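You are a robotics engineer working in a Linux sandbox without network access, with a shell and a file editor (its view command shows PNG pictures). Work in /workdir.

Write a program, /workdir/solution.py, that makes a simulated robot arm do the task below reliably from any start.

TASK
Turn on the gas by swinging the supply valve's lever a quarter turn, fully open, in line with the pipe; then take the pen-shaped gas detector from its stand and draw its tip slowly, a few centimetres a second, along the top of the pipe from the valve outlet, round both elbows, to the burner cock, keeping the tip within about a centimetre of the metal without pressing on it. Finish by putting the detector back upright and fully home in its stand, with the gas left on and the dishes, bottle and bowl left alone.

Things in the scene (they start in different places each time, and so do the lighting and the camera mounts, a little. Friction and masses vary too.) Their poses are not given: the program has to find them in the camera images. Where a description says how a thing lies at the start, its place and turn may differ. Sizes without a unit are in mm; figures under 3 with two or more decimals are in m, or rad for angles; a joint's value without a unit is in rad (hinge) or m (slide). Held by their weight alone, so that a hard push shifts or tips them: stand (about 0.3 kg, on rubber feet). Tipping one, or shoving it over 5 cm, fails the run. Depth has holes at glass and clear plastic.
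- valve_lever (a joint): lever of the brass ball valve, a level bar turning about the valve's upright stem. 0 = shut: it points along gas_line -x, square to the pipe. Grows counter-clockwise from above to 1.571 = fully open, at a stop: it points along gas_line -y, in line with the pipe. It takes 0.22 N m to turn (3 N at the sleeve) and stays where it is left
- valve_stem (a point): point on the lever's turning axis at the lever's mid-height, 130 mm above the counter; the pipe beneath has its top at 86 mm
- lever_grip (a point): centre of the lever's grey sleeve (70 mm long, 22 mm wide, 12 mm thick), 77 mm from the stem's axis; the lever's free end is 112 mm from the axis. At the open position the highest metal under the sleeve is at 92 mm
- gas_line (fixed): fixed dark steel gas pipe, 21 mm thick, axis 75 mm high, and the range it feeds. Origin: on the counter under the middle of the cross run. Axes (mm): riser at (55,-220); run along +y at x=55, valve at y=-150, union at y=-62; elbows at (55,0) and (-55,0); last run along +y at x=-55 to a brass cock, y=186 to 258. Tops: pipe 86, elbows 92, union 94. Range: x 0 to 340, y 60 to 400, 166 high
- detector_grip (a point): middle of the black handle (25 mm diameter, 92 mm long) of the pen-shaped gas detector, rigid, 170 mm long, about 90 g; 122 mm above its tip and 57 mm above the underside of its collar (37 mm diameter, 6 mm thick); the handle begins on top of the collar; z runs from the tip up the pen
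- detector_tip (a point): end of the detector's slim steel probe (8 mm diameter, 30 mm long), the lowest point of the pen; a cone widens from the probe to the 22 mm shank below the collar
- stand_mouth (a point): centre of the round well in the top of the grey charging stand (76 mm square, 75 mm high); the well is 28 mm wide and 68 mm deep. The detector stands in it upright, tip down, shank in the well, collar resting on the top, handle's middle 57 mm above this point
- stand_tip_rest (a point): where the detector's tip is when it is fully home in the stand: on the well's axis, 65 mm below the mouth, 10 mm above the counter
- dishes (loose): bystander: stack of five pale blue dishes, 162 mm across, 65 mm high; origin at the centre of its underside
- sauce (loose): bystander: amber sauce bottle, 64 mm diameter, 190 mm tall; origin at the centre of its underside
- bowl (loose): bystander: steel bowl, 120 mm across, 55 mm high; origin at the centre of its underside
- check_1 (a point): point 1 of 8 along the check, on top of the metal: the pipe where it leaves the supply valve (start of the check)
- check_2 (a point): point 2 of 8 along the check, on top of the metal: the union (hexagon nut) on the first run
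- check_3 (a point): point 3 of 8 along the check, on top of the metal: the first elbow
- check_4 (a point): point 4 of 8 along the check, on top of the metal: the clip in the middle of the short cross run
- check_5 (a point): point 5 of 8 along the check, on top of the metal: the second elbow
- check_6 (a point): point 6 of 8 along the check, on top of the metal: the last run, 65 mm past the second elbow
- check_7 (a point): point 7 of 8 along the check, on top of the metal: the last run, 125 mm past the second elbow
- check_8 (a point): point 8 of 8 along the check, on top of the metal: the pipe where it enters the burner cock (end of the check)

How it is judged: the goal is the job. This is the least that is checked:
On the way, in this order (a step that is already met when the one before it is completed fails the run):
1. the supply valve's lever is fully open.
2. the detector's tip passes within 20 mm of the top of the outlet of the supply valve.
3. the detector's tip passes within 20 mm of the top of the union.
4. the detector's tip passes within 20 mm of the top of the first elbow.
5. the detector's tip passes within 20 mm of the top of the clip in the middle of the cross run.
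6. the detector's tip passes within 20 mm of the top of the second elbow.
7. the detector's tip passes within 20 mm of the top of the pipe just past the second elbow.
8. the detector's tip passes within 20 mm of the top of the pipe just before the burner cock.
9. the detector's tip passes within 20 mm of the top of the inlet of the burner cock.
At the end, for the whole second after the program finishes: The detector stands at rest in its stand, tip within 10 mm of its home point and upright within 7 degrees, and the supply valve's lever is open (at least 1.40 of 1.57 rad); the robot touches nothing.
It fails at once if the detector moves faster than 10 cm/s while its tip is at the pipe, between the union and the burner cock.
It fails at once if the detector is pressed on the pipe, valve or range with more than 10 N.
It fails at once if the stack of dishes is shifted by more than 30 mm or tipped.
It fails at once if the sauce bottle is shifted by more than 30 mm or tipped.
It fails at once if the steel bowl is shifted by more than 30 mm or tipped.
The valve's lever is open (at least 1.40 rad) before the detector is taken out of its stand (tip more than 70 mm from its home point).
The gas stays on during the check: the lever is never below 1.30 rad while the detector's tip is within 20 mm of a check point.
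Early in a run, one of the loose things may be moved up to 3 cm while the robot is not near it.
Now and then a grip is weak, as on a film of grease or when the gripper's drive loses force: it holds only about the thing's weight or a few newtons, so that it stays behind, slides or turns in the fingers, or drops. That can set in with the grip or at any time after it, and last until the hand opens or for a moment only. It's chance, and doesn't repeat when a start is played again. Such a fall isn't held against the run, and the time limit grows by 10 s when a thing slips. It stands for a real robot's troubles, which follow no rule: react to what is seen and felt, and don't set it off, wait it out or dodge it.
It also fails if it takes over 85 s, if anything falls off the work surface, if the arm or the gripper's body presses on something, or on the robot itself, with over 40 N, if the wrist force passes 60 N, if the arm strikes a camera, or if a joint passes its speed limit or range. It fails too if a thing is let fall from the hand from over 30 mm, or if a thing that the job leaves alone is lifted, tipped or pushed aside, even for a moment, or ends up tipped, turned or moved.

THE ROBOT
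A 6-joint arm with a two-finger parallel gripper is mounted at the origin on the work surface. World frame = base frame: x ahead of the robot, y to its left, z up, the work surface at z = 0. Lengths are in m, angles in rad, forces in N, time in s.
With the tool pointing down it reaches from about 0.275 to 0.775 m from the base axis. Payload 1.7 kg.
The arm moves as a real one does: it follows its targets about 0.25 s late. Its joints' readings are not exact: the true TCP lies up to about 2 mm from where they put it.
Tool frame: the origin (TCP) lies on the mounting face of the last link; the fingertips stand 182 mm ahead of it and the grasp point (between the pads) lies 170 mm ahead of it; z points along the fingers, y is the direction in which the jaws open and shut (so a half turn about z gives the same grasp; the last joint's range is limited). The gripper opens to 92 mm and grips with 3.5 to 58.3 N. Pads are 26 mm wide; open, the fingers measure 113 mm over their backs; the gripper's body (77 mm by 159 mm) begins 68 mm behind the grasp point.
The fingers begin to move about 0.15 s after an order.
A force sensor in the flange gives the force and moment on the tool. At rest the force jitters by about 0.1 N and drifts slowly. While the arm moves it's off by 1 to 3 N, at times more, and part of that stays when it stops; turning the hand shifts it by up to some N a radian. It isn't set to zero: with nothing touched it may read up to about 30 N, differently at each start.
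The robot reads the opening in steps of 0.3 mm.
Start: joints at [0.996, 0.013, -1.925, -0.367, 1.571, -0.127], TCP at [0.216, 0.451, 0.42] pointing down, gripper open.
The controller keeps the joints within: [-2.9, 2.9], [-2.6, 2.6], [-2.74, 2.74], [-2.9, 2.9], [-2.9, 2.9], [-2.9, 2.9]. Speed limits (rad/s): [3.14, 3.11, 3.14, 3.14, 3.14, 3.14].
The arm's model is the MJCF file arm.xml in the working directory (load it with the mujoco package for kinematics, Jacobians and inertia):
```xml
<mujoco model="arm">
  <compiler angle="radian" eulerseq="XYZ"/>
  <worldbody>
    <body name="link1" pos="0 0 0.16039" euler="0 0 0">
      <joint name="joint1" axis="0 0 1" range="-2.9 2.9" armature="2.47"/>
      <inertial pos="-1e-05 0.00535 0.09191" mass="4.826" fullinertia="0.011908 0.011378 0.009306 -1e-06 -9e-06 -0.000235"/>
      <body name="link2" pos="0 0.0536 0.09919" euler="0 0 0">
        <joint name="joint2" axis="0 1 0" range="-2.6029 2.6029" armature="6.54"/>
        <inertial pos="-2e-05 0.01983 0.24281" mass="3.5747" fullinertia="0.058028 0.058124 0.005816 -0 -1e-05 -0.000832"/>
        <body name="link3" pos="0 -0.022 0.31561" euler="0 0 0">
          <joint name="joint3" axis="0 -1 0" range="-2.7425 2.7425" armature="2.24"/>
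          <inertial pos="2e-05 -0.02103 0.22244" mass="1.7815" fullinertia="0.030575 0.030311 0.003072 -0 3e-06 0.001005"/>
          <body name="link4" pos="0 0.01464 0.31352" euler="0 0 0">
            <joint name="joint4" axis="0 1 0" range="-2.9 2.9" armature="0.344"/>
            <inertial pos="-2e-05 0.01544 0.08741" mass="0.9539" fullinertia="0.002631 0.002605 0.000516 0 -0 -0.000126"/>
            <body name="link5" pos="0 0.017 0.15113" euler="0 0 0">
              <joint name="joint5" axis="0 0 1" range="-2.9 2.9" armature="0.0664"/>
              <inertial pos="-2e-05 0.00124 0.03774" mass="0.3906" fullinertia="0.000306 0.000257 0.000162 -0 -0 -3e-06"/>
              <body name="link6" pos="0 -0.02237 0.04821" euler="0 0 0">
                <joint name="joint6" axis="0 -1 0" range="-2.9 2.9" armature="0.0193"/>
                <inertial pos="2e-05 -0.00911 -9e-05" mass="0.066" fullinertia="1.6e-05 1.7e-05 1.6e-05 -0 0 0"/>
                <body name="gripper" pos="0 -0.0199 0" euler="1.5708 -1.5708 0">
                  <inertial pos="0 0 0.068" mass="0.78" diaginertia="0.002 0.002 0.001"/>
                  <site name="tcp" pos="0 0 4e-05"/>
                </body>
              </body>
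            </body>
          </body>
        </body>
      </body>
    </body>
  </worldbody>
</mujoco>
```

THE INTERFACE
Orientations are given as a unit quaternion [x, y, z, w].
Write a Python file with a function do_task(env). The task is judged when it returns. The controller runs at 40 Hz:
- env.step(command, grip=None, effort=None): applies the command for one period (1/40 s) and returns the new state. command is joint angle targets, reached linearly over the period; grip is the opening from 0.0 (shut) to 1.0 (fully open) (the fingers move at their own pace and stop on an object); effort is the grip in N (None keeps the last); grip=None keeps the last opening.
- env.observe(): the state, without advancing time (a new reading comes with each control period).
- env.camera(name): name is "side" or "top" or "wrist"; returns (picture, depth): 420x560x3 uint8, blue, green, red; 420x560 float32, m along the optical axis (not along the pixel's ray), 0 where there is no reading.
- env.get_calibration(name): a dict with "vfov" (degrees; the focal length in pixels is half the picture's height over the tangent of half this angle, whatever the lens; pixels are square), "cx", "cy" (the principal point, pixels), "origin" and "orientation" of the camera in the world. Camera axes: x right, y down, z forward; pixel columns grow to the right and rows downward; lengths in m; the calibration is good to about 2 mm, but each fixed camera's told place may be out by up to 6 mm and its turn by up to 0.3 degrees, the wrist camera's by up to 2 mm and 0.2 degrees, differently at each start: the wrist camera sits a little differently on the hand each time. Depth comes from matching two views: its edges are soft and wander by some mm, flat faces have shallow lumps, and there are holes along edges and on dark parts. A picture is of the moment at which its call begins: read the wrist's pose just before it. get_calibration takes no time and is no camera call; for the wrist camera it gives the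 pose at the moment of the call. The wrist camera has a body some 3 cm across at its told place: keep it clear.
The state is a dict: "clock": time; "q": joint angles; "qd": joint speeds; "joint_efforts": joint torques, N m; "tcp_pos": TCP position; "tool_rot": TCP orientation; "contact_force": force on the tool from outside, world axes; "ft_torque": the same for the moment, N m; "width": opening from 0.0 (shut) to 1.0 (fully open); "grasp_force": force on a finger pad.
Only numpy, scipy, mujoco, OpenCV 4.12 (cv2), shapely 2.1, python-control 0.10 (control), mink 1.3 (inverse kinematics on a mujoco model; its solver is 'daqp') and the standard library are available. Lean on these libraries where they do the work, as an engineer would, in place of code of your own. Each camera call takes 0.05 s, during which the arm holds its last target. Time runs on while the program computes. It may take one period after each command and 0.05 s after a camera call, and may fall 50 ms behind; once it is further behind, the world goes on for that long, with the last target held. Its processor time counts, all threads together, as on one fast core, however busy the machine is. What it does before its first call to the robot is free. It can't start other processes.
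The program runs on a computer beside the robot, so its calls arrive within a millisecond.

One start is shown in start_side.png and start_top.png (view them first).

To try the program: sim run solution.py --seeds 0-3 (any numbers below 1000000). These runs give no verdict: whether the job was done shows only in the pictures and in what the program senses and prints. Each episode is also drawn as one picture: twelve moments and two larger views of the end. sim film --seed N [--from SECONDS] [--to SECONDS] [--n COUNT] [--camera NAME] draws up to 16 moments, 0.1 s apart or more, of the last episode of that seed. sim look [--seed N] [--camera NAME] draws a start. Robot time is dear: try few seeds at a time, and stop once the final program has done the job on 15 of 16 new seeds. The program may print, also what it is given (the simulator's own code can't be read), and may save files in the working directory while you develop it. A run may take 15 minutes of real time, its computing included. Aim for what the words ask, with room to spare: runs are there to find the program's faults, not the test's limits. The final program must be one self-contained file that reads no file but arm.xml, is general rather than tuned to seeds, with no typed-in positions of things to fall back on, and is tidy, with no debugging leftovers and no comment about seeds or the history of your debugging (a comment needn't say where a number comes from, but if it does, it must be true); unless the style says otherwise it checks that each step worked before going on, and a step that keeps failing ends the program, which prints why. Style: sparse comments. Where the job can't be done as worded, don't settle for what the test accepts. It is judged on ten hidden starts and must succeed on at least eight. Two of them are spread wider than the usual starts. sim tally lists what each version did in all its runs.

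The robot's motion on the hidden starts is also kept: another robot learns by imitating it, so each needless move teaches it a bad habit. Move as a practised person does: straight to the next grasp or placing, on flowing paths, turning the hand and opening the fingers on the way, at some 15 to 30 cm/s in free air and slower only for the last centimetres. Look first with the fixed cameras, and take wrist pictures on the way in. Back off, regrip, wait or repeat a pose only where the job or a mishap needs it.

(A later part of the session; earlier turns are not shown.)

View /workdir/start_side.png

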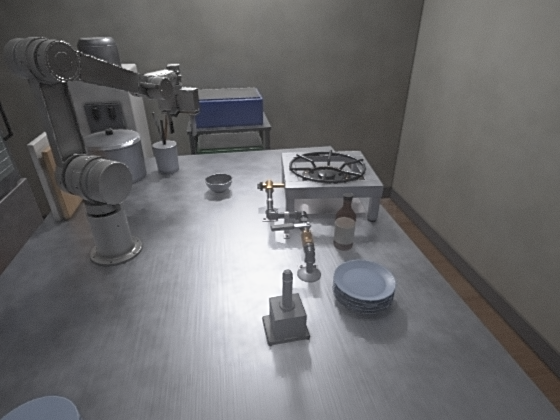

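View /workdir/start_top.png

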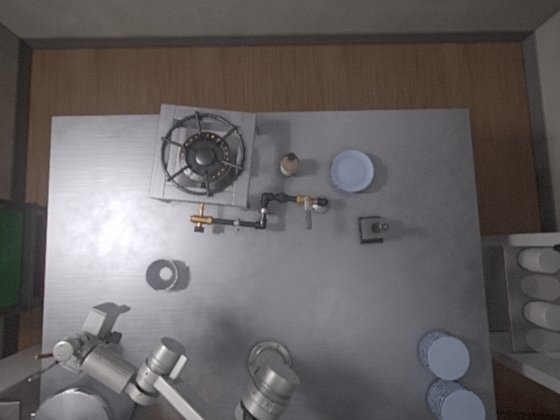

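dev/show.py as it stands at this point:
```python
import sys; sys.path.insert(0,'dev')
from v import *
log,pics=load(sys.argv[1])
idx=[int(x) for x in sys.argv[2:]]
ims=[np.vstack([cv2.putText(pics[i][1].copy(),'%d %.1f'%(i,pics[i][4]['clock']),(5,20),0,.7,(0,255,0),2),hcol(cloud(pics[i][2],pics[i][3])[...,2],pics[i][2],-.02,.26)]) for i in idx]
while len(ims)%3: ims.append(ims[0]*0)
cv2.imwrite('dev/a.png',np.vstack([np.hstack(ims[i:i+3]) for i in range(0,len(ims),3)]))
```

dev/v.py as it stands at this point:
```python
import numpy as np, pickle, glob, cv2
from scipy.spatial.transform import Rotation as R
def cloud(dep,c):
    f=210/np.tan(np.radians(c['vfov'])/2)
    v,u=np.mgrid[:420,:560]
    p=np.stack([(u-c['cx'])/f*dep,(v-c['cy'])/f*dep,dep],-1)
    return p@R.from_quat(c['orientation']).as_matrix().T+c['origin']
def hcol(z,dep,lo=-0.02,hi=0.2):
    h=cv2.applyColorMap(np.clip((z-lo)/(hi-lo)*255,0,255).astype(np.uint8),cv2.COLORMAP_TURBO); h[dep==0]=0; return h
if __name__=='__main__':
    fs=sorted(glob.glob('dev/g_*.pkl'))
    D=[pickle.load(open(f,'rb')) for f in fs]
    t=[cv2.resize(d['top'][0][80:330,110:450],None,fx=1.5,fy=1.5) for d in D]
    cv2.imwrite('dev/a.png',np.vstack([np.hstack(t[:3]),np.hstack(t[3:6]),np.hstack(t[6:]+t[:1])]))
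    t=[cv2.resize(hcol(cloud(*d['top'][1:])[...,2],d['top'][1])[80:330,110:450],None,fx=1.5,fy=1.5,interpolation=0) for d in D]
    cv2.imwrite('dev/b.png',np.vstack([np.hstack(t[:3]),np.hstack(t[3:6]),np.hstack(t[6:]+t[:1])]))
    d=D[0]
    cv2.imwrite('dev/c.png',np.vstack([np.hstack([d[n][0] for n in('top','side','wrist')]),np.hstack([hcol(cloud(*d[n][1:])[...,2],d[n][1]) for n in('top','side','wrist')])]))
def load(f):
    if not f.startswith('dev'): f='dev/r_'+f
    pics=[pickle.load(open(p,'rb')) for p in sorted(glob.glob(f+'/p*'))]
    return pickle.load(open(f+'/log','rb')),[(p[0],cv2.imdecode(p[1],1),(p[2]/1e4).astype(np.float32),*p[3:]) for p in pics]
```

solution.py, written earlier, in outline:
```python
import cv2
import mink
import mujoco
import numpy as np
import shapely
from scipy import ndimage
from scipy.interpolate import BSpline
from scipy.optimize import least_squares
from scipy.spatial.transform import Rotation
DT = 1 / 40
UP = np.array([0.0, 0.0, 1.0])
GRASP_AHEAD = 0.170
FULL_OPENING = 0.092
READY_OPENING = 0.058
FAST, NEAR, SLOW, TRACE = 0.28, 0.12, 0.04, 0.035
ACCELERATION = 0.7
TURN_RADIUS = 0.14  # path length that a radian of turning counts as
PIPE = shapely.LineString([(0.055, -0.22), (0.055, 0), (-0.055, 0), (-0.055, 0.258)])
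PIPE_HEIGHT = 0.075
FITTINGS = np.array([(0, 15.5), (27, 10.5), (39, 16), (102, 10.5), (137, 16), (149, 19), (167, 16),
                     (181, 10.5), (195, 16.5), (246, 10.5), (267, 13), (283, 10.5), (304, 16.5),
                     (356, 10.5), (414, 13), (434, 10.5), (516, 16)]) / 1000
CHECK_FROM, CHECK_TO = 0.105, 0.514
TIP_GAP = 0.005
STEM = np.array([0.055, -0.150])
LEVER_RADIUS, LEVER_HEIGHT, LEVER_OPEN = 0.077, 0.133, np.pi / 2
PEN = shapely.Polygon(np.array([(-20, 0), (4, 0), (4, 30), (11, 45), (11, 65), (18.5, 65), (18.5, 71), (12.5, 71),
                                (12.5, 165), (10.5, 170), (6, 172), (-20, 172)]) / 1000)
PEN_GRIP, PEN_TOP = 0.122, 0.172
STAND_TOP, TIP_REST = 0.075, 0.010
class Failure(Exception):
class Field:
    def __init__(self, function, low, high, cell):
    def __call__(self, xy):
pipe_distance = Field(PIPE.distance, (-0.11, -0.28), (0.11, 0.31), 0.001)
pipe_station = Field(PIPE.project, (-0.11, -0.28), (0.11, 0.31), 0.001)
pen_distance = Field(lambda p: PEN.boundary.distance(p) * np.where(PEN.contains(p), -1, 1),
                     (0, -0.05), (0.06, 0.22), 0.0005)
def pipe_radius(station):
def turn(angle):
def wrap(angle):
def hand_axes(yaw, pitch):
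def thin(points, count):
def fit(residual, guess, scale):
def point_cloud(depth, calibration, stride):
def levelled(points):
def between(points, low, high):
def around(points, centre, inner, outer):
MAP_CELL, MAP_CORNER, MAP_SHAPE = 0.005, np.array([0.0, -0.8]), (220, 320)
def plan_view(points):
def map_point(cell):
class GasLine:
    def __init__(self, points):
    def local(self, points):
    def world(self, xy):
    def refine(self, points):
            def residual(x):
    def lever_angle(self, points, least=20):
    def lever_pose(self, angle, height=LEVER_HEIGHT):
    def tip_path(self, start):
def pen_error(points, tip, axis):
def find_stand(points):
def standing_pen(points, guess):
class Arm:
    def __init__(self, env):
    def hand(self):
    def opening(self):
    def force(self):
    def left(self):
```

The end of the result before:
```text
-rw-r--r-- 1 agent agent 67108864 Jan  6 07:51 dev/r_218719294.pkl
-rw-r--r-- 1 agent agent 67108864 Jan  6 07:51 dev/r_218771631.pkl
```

```bash
cd /workdir; cat solution.py dev/rec.py > dev/try.py; sim run dev/try.py --seeds 2-7
```

```text
seed 2: ran (34.41 s, 0.21 s of it while the program computed)
  peaks (forces smoothed over 0.04 s; joint_speed as a share of its limit): {'wrist_N': 7.95, 'joint_speed': 0.42}
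  printed:
    line 2.7083 [0.62055564 0.04511783] -0.23014809534928976 0.12150776834253016 [0.50175399 0.0059889  0.23932719]
    line 3.3083 [0.62102548 0.0455653 ] -0.2293512199972115 0.1386884234546254 [ 0.55836684 -0.0945652   0.22720057]
    lever grip 0.02208840548183598
    pen [ 0.43444444 -0.30875   ] [ 0.42681332 -0.31287195] 1.5794253973595127 [ 0.53368218 -0.24714417  0.24839127]
    pen [ 0.42681332 -0.31287195] [ 0.42673382 -0.31384866] 1.560481161559062 [ 0.44030386 -0.30558455  0.2368939 ]
    pen grip 0.024353882967152487
    [ 0.42673382 -0.31384866] [ 0.42696935 -0.31429516] 1.656711932984988
    REC dev/r_219643979
seed 3: ran (35.32 s, 0.24 s of it while the program computed)
  peaks (forces smoothed over 0.04 s; joint_speed as a share of its limit): {'wrist_N': 12.89, 'joint_speed': 0.42}
  printed:
    line 2.4667 [0.56768352 0.10790286] -0.04674878218767156 -0.016433161288787048 [0.4700423  0.06406641 0.23997028]
    line 3.0417 [0.56824111 0.10894357] -0.04644154482806063 0.018776906639799668 [ 0.53154561 -0.02889698  0.2293598 ]
    lever grip 0.02208840548183598
    pen [ 0.52236842 -0.41486842] [ 0.51888501 -0.41321625] None [ 0.55901514 -0.30445074  0.25223115]
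    pen [ 0.51888501 -0.41321625] [ 0.51920603 -0.4139403 ] None [ 0.52509159 -0.40095834  0.23726577]
    pen grip 0.024353882967152487
    [ 0.51920603 -0.4139403 ] [ 0.51948376 -0.41398788] 1.6019472170598887
    REC dev/r_219479883
seed 4: ran (34.03 s, 0.25 s of it while the program computed)
  peaks (forces smoothed over 0.04 s; joint_speed as a share of its limit): {'wrist_N': 11.37, 'joint_speed': 0.41}
  printed:
    line 2.85 [ 0.56631979 -0.03285523] -0.2317856559760011 0.11461795919596575 [ 0.4521156  -0.06320591  0.23880302]
    line 3.45 [ 0.56679001 -0.0325082 ] -0.23028219262901817 0.14457807464855263 [ 0.5025623  -0.1706727   0.22947663]
    lever grip 0.02208840548183598
    pen [ 0.39535714 -0.35021429] [ 0.39909085 -0.34995982] 1.5665511747262424 [ 0.49740719 -0.30272645  0.24665913]
    pen [ 0.39909085 -0.34995982] [ 0.39839636 -0.35074825] 1.5524347584024127 [ 0.41073385 -0.34500375  0.23675814]
    pen grip 0.024353882967152487
    [ 0.39839636 -0.35074825] [ 0.39818373 -0.35078556] 1.5263525550400583
    REC dev/r_219458448
seed 5: ran (35.39 s, 0.27 s of it while the program computed)
  peaks (forces smoothed over 0.04 s; joint_speed as a share of its limit): {'wrist_N': 17.65, 'joint_speed': 0.42}
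  printed:
    line 2.8417 [0.64015845 0.02265097] -0.15821570808629595 -0.012564462854627659 [ 0.52338745 -0.01244218  0.23914967]
    line 3.4417 [0.64077011 0.02320239] -0.15643790496044013 0.015357545401761617 [ 0.58775048 -0.11076888  0.22916974]
    lever grip 0.02208840548183598
    lever stop 0.0
    pen [ 0.449375   -0.45671875] [ 0.44922677 -0.45839604] None [ 0.52378887 -0.36957958  0.24939819]
    pen [ 0.44922677 -0.45839604] [ 0.4503193  -0.45886831] None [ 0.45875175 -0.44878173  0.23973183]
    pen grip 0.024353882967152487
    [ 0.4503193  -0.45886831] [ 0.45057002 -0.45898092] 1.5353194540403248
    REC dev/r_219490806
seed 6: ran (34.22 s, 0.24 s of it while the program computed)
  peaks (forces smoothed over 0.04 s; joint_speed as a share of its limit): {'wrist_N': 10.22, 'joint_speed': 0.41}
  printed:
    line 2.675 [0.54070783 0.02571583] -0.12325610233783298 0.21385634823815972 [ 0.44282161 -0.01800441  0.23923444]
    line 3.275 [0.54120301 0.02589268] -0.12101834723089866 0.24004513458992777 [ 0.49423697 -0.12554428  0.22879771]
    lever grip 0.02208840548183598
    pen [ 0.445  -0.3885] [ 0.4450746  -0.38474556] 1.5814037421553626 [ 0.51153049 -0.29500509  0.24716212]
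    pen [ 0.4450746  -0.38474556] [ 0.44572844 -0.38576595] None [ 0.4540731  -0.37575365  0.23891189]
    pen grip 0.024353882967152487
    [ 0.44572844 -0.38576595] [ 0.44592066 -0.38589599] 1.5817916998926425
    REC dev/r_219866011
seed 7: ran (34.96 s, 0.26 s of it while the program computed)
  peaks (forces smoothed over 0.04 s; joint_speed as a share of its limit): {'wrist_N': 14.8, 'joint_speed': 0.42}
  printed:
    line 2.5 [0.48365888 0.04679111] -0.17695797329575683 0.04085228252678595 [0.38940245 0.01740881 0.23913854]
    line 3.1 [0.48429734 0.04741939] -0.1753854078678327 0.0762463296107064 [ 0.43148011 -0.08942067  0.22793189]
    lever grip 0.02208840548183598
    pen [ 0.51620968 -0.42169355] [ 0.51406124 -0.4221825 ] 1.5944039303198017 [ 0.51219097 -0.30794025  0.25086194]
    pen [ 0.51406124 -0.4221825 ] [ 0.51475333 -0.42199392] None [ 0.51621561 -0.40792798  0.23762034]
    pen grip 0.024353882967152487
    [ 0.51475333 -0.42199392] [ 0.51479289 -0.42199389] 1.5856756555527323
    REC dev/r_219896233
seed 2 drawn, picture: /workdir/pics/film_19_2.png
seed 3 drawn, picture: /workdir/pics/film_19_3.png
seed 4 drawn, picture: /workdir/pics/film_19_4.png
seed 5 drawn, picture: /workdir/pics/film_19_5.png
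seed 6 drawn, picture: /workdir/pics/film_19_6.png
seed 7 drawn, picture: /workdir/pics/film_19_7.png
6 run
```

```bash
cd /workdir; python dev/show.py 219490806 2 3 4 5 7 20; cat > dev/plot.py <<'E'
import sys; sys.path.insert(0,'dev')
from v import *
import matplotlib.pyplot as plt
fs=sys.argv[1:]
fig,ax=plt.subplots(len(fs),2,figsize=(18,2.6*len(fs)+1),squeeze=False)
for a,f in zip(ax,fs):
    log=pickle.load(open('dev/r_'+f+'/log','rb'));S=[l[3] for l in log];g=lambda k:np.array([s[k] for s in S]);t=g('clock')
    a[0].plot(t,g('contact_force')-g('contact_force')[0],lw=.7);a[0].grid();a[0].set_title(f)
    a[1].plot(t,g('grasp_force'),t,g('width')*92,t,np.linalg.norm(np.gradient(g('tcp_pos'),t,axis=0),axis=1)*100,t,(g('tcp_pos')[:,2]-.292)*200,lw=.8);a[1].set_ylim(0,60);a[1].grid()
plt.tight_layout();plt.savefig('dev/b.png')
E
python dev/plot.py 219643979 219479883 219458448 219490806 219866011 219896233
```

View /workdir/dev/a.png

View /workdir/dev/b.png

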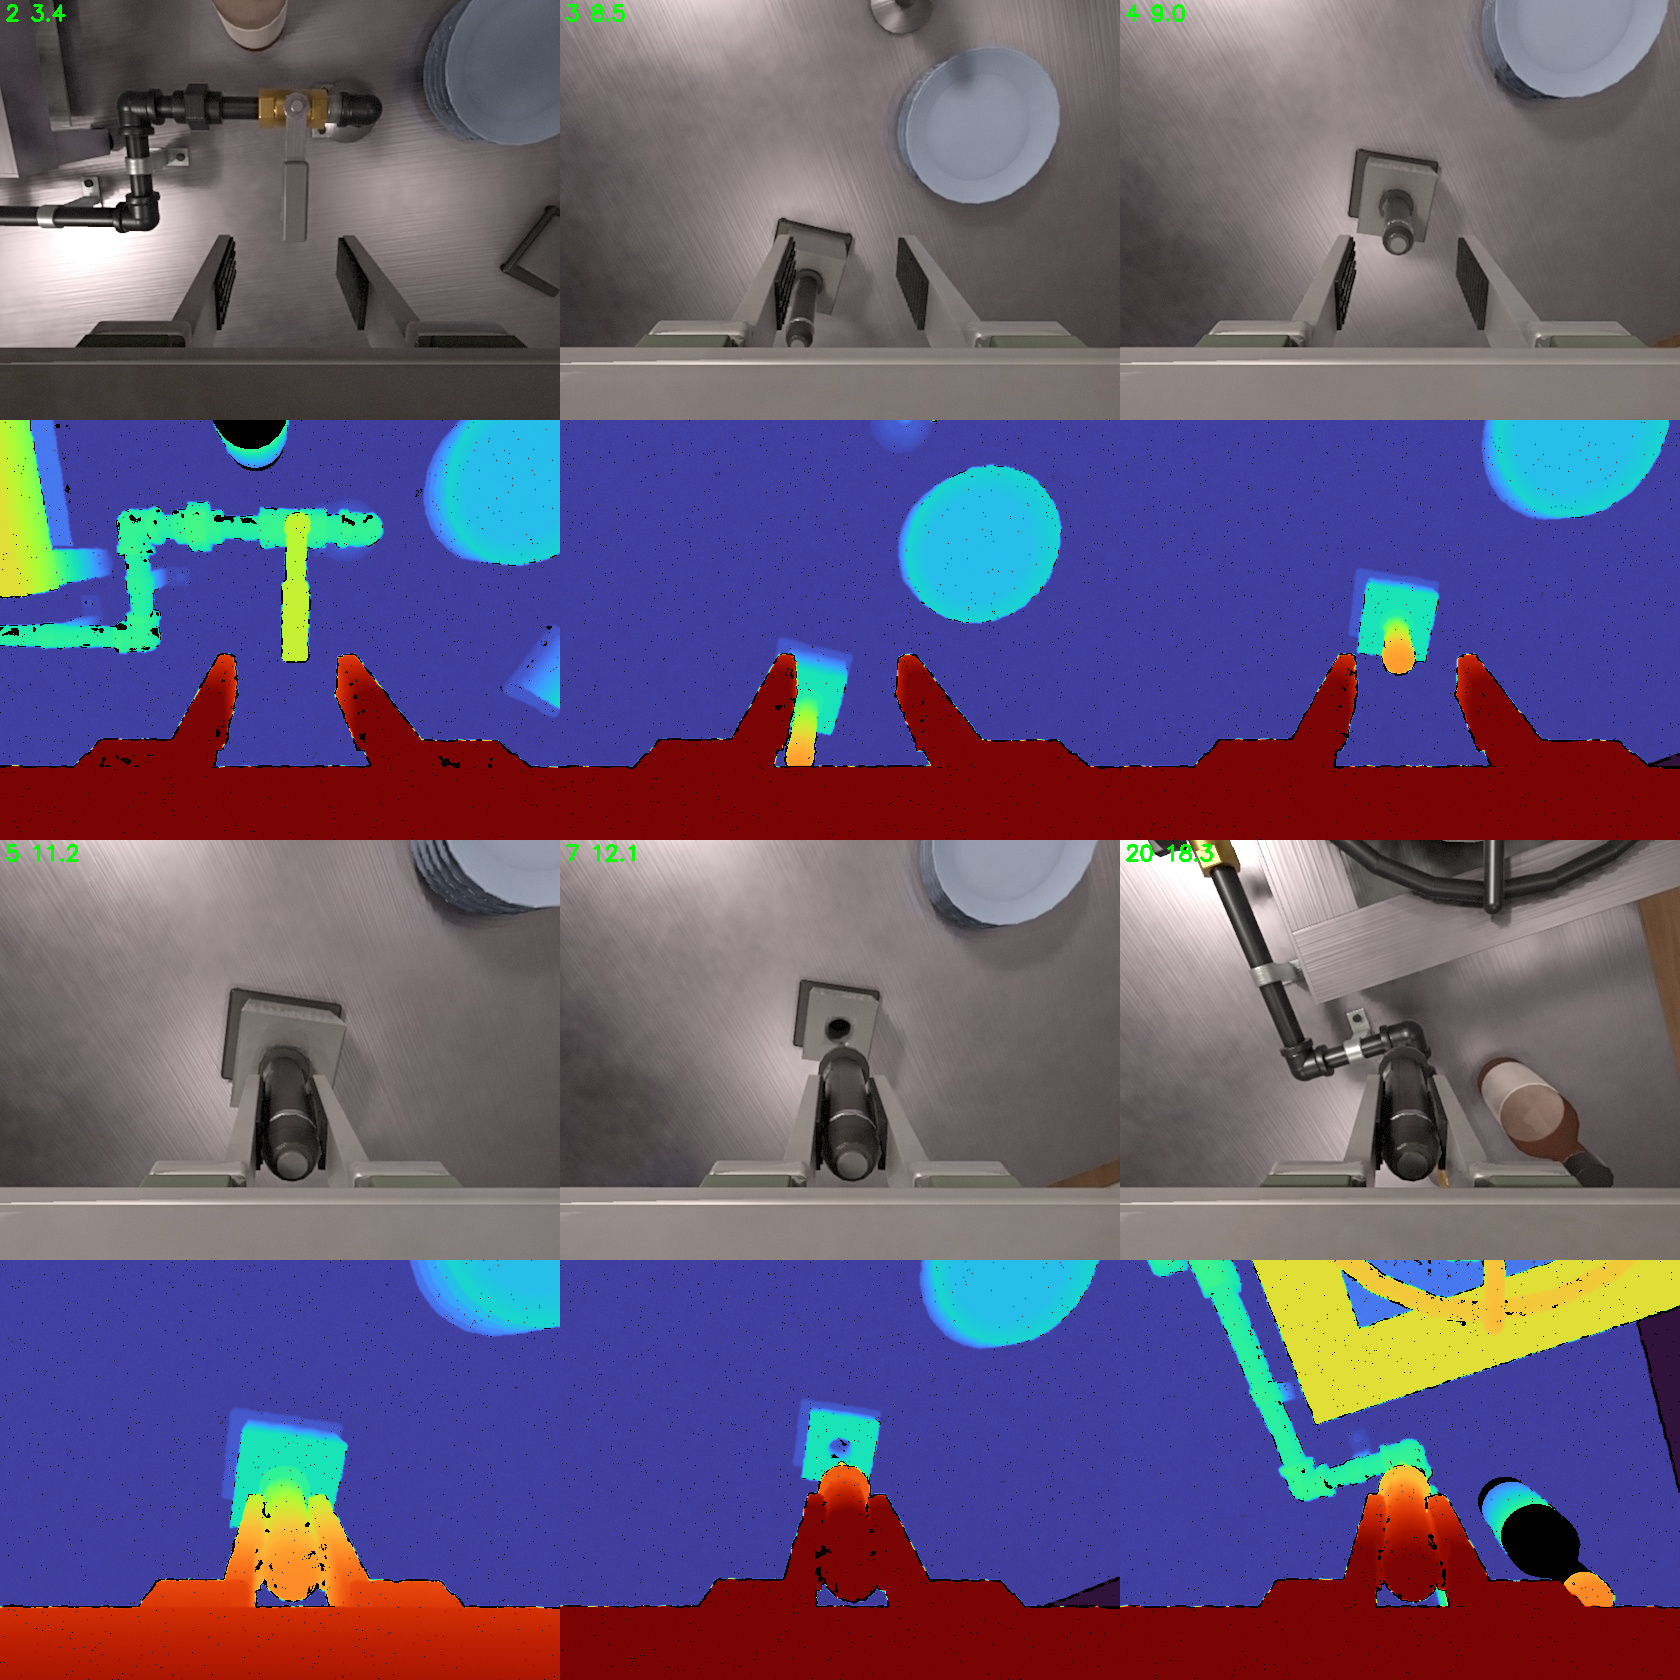

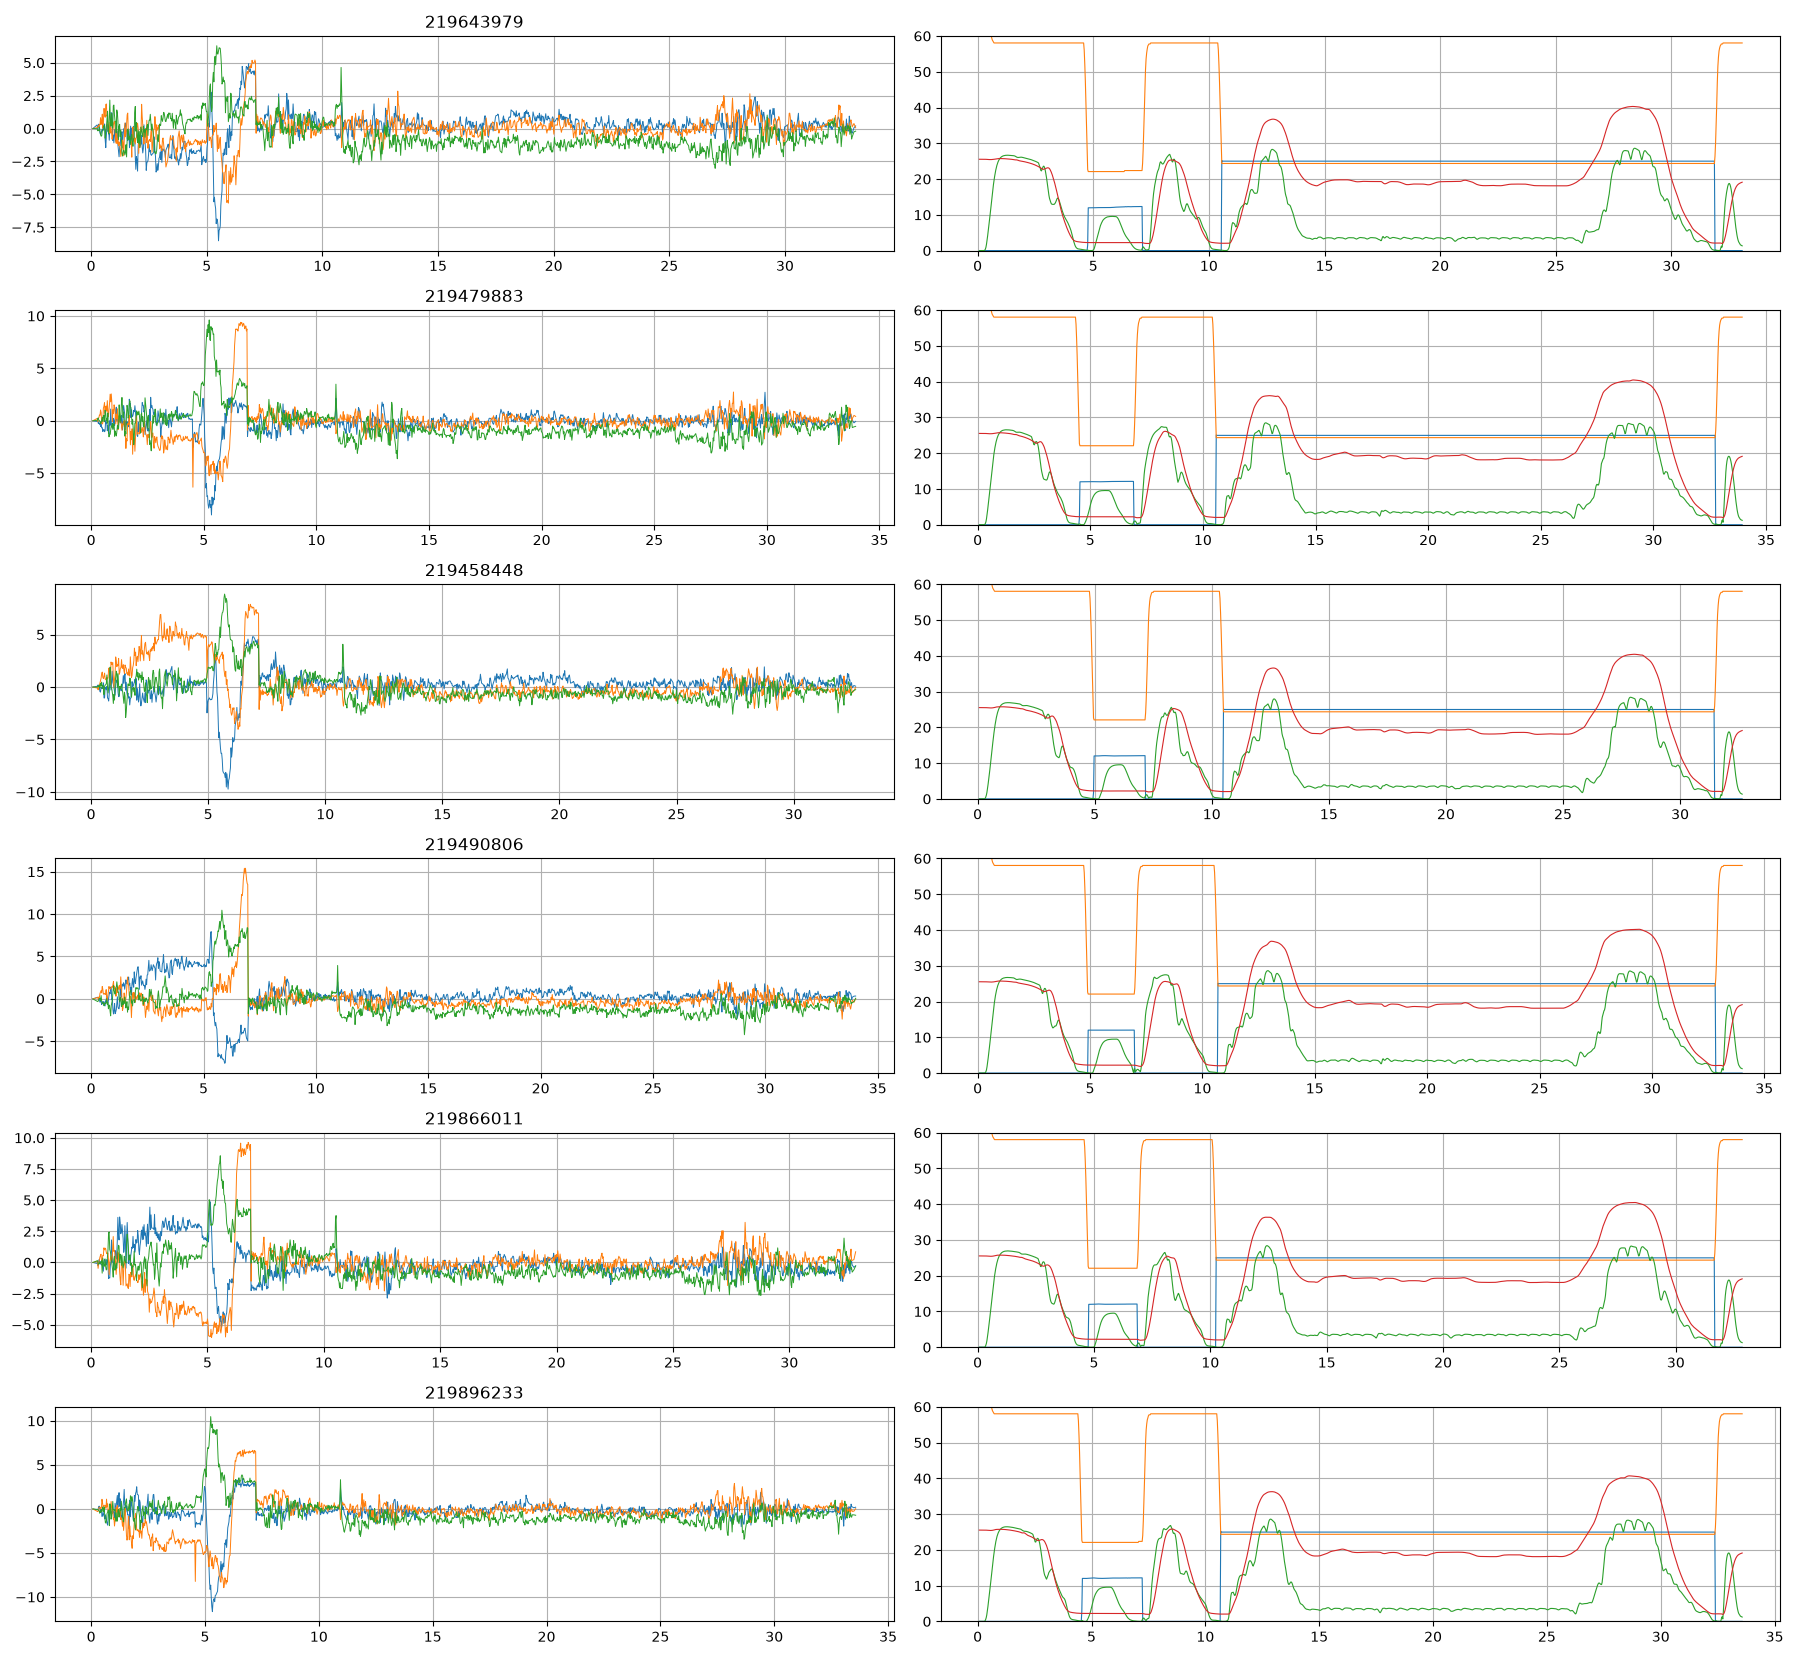

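```bash
cd /workdir; cat > dev/t5.py <<'E'
import sys,time; sys.path[:0]=['dev','.']
from v import *
from solution import *
import matplotlib.pyplot as plt
np.set_printoptions(precision=1,suppress=True,linewidth=170)
def hand(s):
    a=R.from_quat(s['tool_rot']).as_matrix()*[1,-1,-1];return s['tcp_pos']-.17*a[:,2],a
def held_pen(points,last):
    points=points[(abs(points[:,1]-last[1])<.009)&(abs(points[:,0])<.11)&(points[:,2]>-.11)&(points[:,2]<.062)]
    def res(x,p):
        ax=np.array([np.sin(x[3]),0,np.cos(x[3])]);return pen_error(p,x[:3]-PEN_GRIP*ax,ax)
    p=thin(points,400)
    x=fit(lambda x:res(x,p),last,[1,1,1,15]);return x,np.mean(abs(res(x,p))<.002),len(points)
fig,ax=plt.subplots(4,3,figsize=(18,16));ax=ax.ravel()
for j,f in enumerate('219643979 219479883 219458448 219490806 219866011 219896233'.split()):
    log,pics=load(f);X=[];t0=time.process_time()
    for p in pics[5:-2]:
        o,a=hand(p[4]);P=(point_cloud(p[2],p[3],2)-o)@a
        x,sh,n=held_pen(P,np.zeros(4));tip=x[:3]-PEN_GRIP*np.array([np.sin(x[3]),0,np.cos(x[3])]);X.append(np.r_[x[:3]*1e3,np.degrees(x[3]),tip[0]*1e3,sh*100,n])
    X=np.array(X);print(X[0],np.median(X,0),X.std(0),abs(X-np.median(X,0)).max(0),(time.process_time()-t0)/len(X))
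    S=[l[3] for l in log];g=lambda k:np.array([s[k] for s in S]);t=g('clock');F=g('contact_force');M=g('ft_torque')
    m=(t>4)&(t<8);yaw=np.array([np.arctan2(hand(s)[1][1,0],hand(s)[1][0,0]) for s in S]);r=-.077*np.c_[np.cos(yaw),np.sin(yaw)]
    tau=M[:,2]+r[:,0]*F[:,1]-r[:,1]*F[:,0];i=np.searchsorted(t,7.6)
    ax[j].plot(t[m],(tau-tau[i])[m],t[m],(M[:,2]-M[i,2])[m],t[m],yaw[m]-1,t[m],(g('tcp_pos')[m,2]-.303)*100);ax[j].grid();ax[j].set_ylim(-1.5,1)
    if j<3: m=(t>13)&(t<34);ax[6+j].plot(t[m],M[m]-M[m][0],lw=.6)
    if j==0:
        P=P[P[:,2]>-.08];ax[9].plot(P[:,1],P[:,2],',');ax[10].plot(P[:,0],P[:,2],',');ax[11].plot(P[abs(P[:,1])<.006,0],P[abs(P[:,1])<.006,2],'.',ms=1);[a.axis('equal') for a in ax[9:]]
plt.tight_layout();plt.savefig('dev/a.png')
E
python dev/t5.py
```

View /workdir/dev/a.png

```text
[  -0.2    0.2   -1.7   -0.9    1.7   81.7 1491. ] [  -0.3    0.2   -1.6   -0.5    0.7   98.5 1235.5] [  0.1   0.1   0.1   0.2   0.5   9.5 159.8] [  0.4   0.2   0.3   1.1   2.7  29.6 528.5] 0.004636584045454543
[   0.4    0.6   -0.6   -0.7    1.9   82.3 1493. ] [   0.2    0.6   -0.4   -0.5    1.2   98.4 1244. ] [  0.1   0.1   0.1   0.2   0.5   9.6 165.3] [  0.4   0.2   0.2   1.    2.6  28.4 507. ] 0.00374766058695652
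[   0.4    0.5   -2.9   -1.     2.5   77.4 1502. ] [   0.1    0.5   -2.8   -0.4    1.    98.1 1190. ] [  0.1   0.1   0.1   0.2   0.6  10.3 168. ] [  0.5   0.1   0.2   1.2   3.1  29.4 501. ] 0.005173187813953497
[  -0.1   -0.    -2.8   -1.     2.    82.4 1444. ] [  -0.3   -0.    -2.6   -0.5    0.8   98.6 1202. ] [  0.1   0.1   0.1   0.2   0.5   9.6 162.2] [  0.4   0.2   0.2   0.9   2.3  27.9 462. ] 0.005001860173913048
[   0.4   -0.4   -0.1   -1.2    2.9   78.5 1576. ] [   0.2   -0.3    0.2   -0.6    1.5   98.5 1232.5] [  0.1   0.1   0.1   0.3   0.7  10.4 170.9] [  0.5   0.1   0.3   1.3   3.4  29.3 494.5] 0.00359237865909091
[   0.5    1.3   -1.2   -1.3    3.2   81.5 1479. ] [   0.1    1.3   -0.9   -0.8    1.7   98.3 1213. ] [  0.1   0.1   0.1   0.2   0.6  10.  165.3] [  0.5   0.1   0.3   1.2   3.   30.2 516. ] 0.0040563178000000005
```

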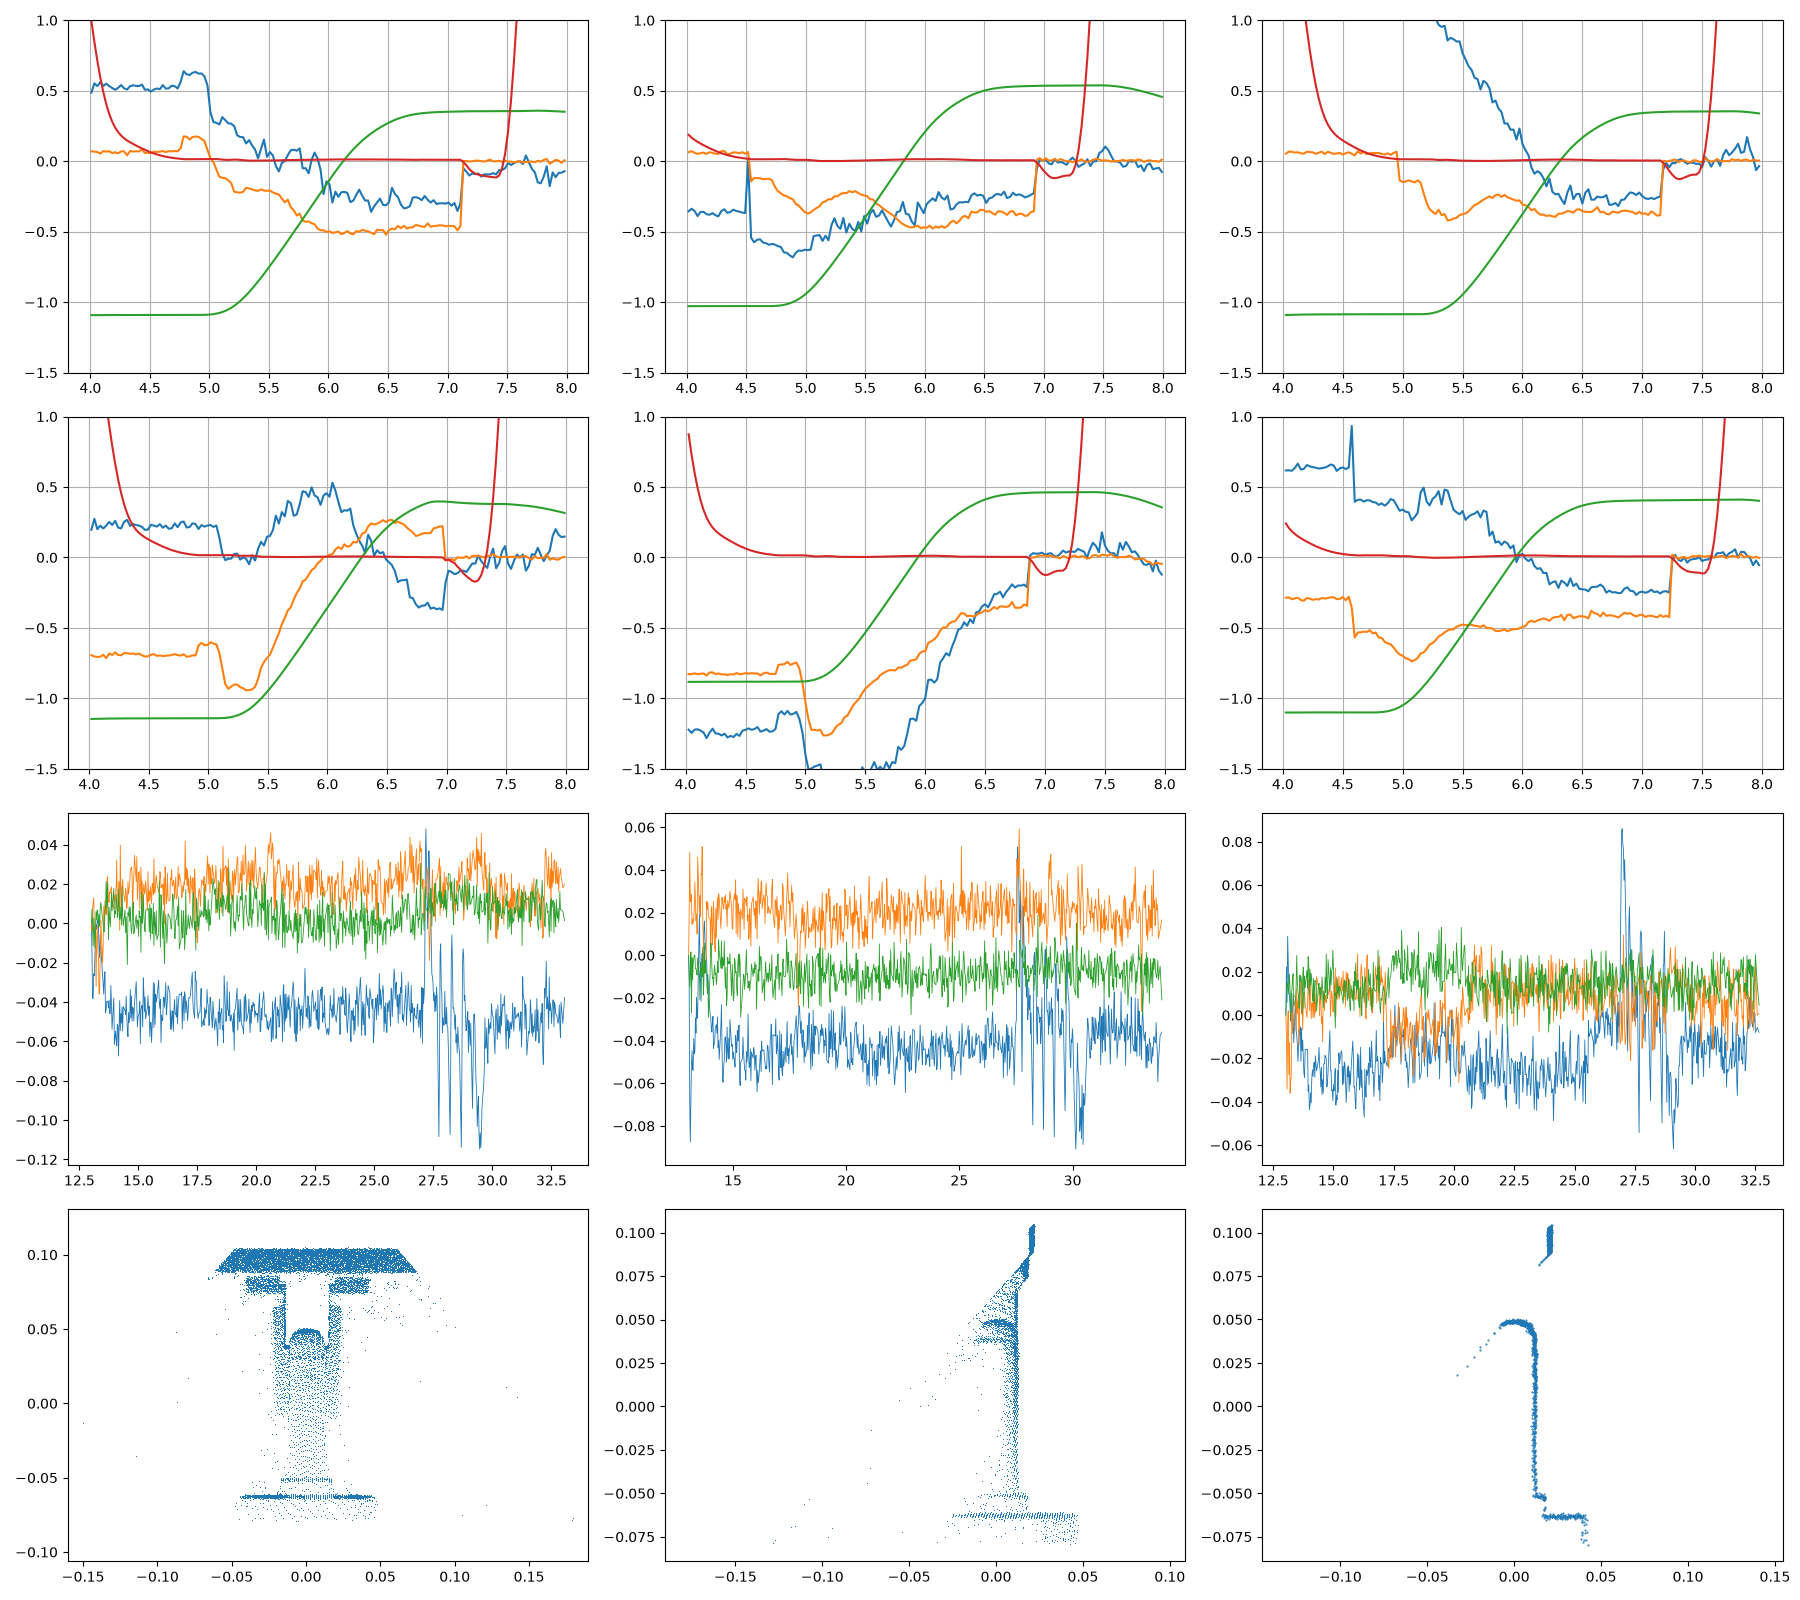

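```bash
cd /workdir; cat > dev/t6.py <<'E'
import sys,time; sys.path[:0]=['dev','.']
from v import *
from solution import *
def hand(s):
    a=R.from_quat(s['tool_rot']).as_matrix()*[1,-1,-1];return s['tcp_pos']-.17*a[:,2],a
import matplotlib.pyplot as plt
fig,ax=plt.subplots(1,3,figsize=(15,12))
for a_,f in zip(ax,'219643979 219479883 219866011'.split()):
    log,pics=load(f)
    Q=[]
    for p in pics[12:36]:
        o,a=hand(p[4]);P=(point_cloud(p[2],p[3],1)-o)@a;Q.append(P[(abs(P[:,1])<.002)&(P[:,2]>-.1)&(P[:,2]<.06)])
    Q=np.vstack(Q)*1000;a_.plot(Q[:,0],Q[:,2]+122,',');a_.plot(*np.array(PEN.exterior.coords).T*1000,'r',lw=.5);a_.set_xlim(-12,22);a_.set_ylim(60,176);a_.grid()
plt.tight_layout();plt.savefig('dev/a.png')
E
python dev/t6.py
```

View /workdir/dev/a.png

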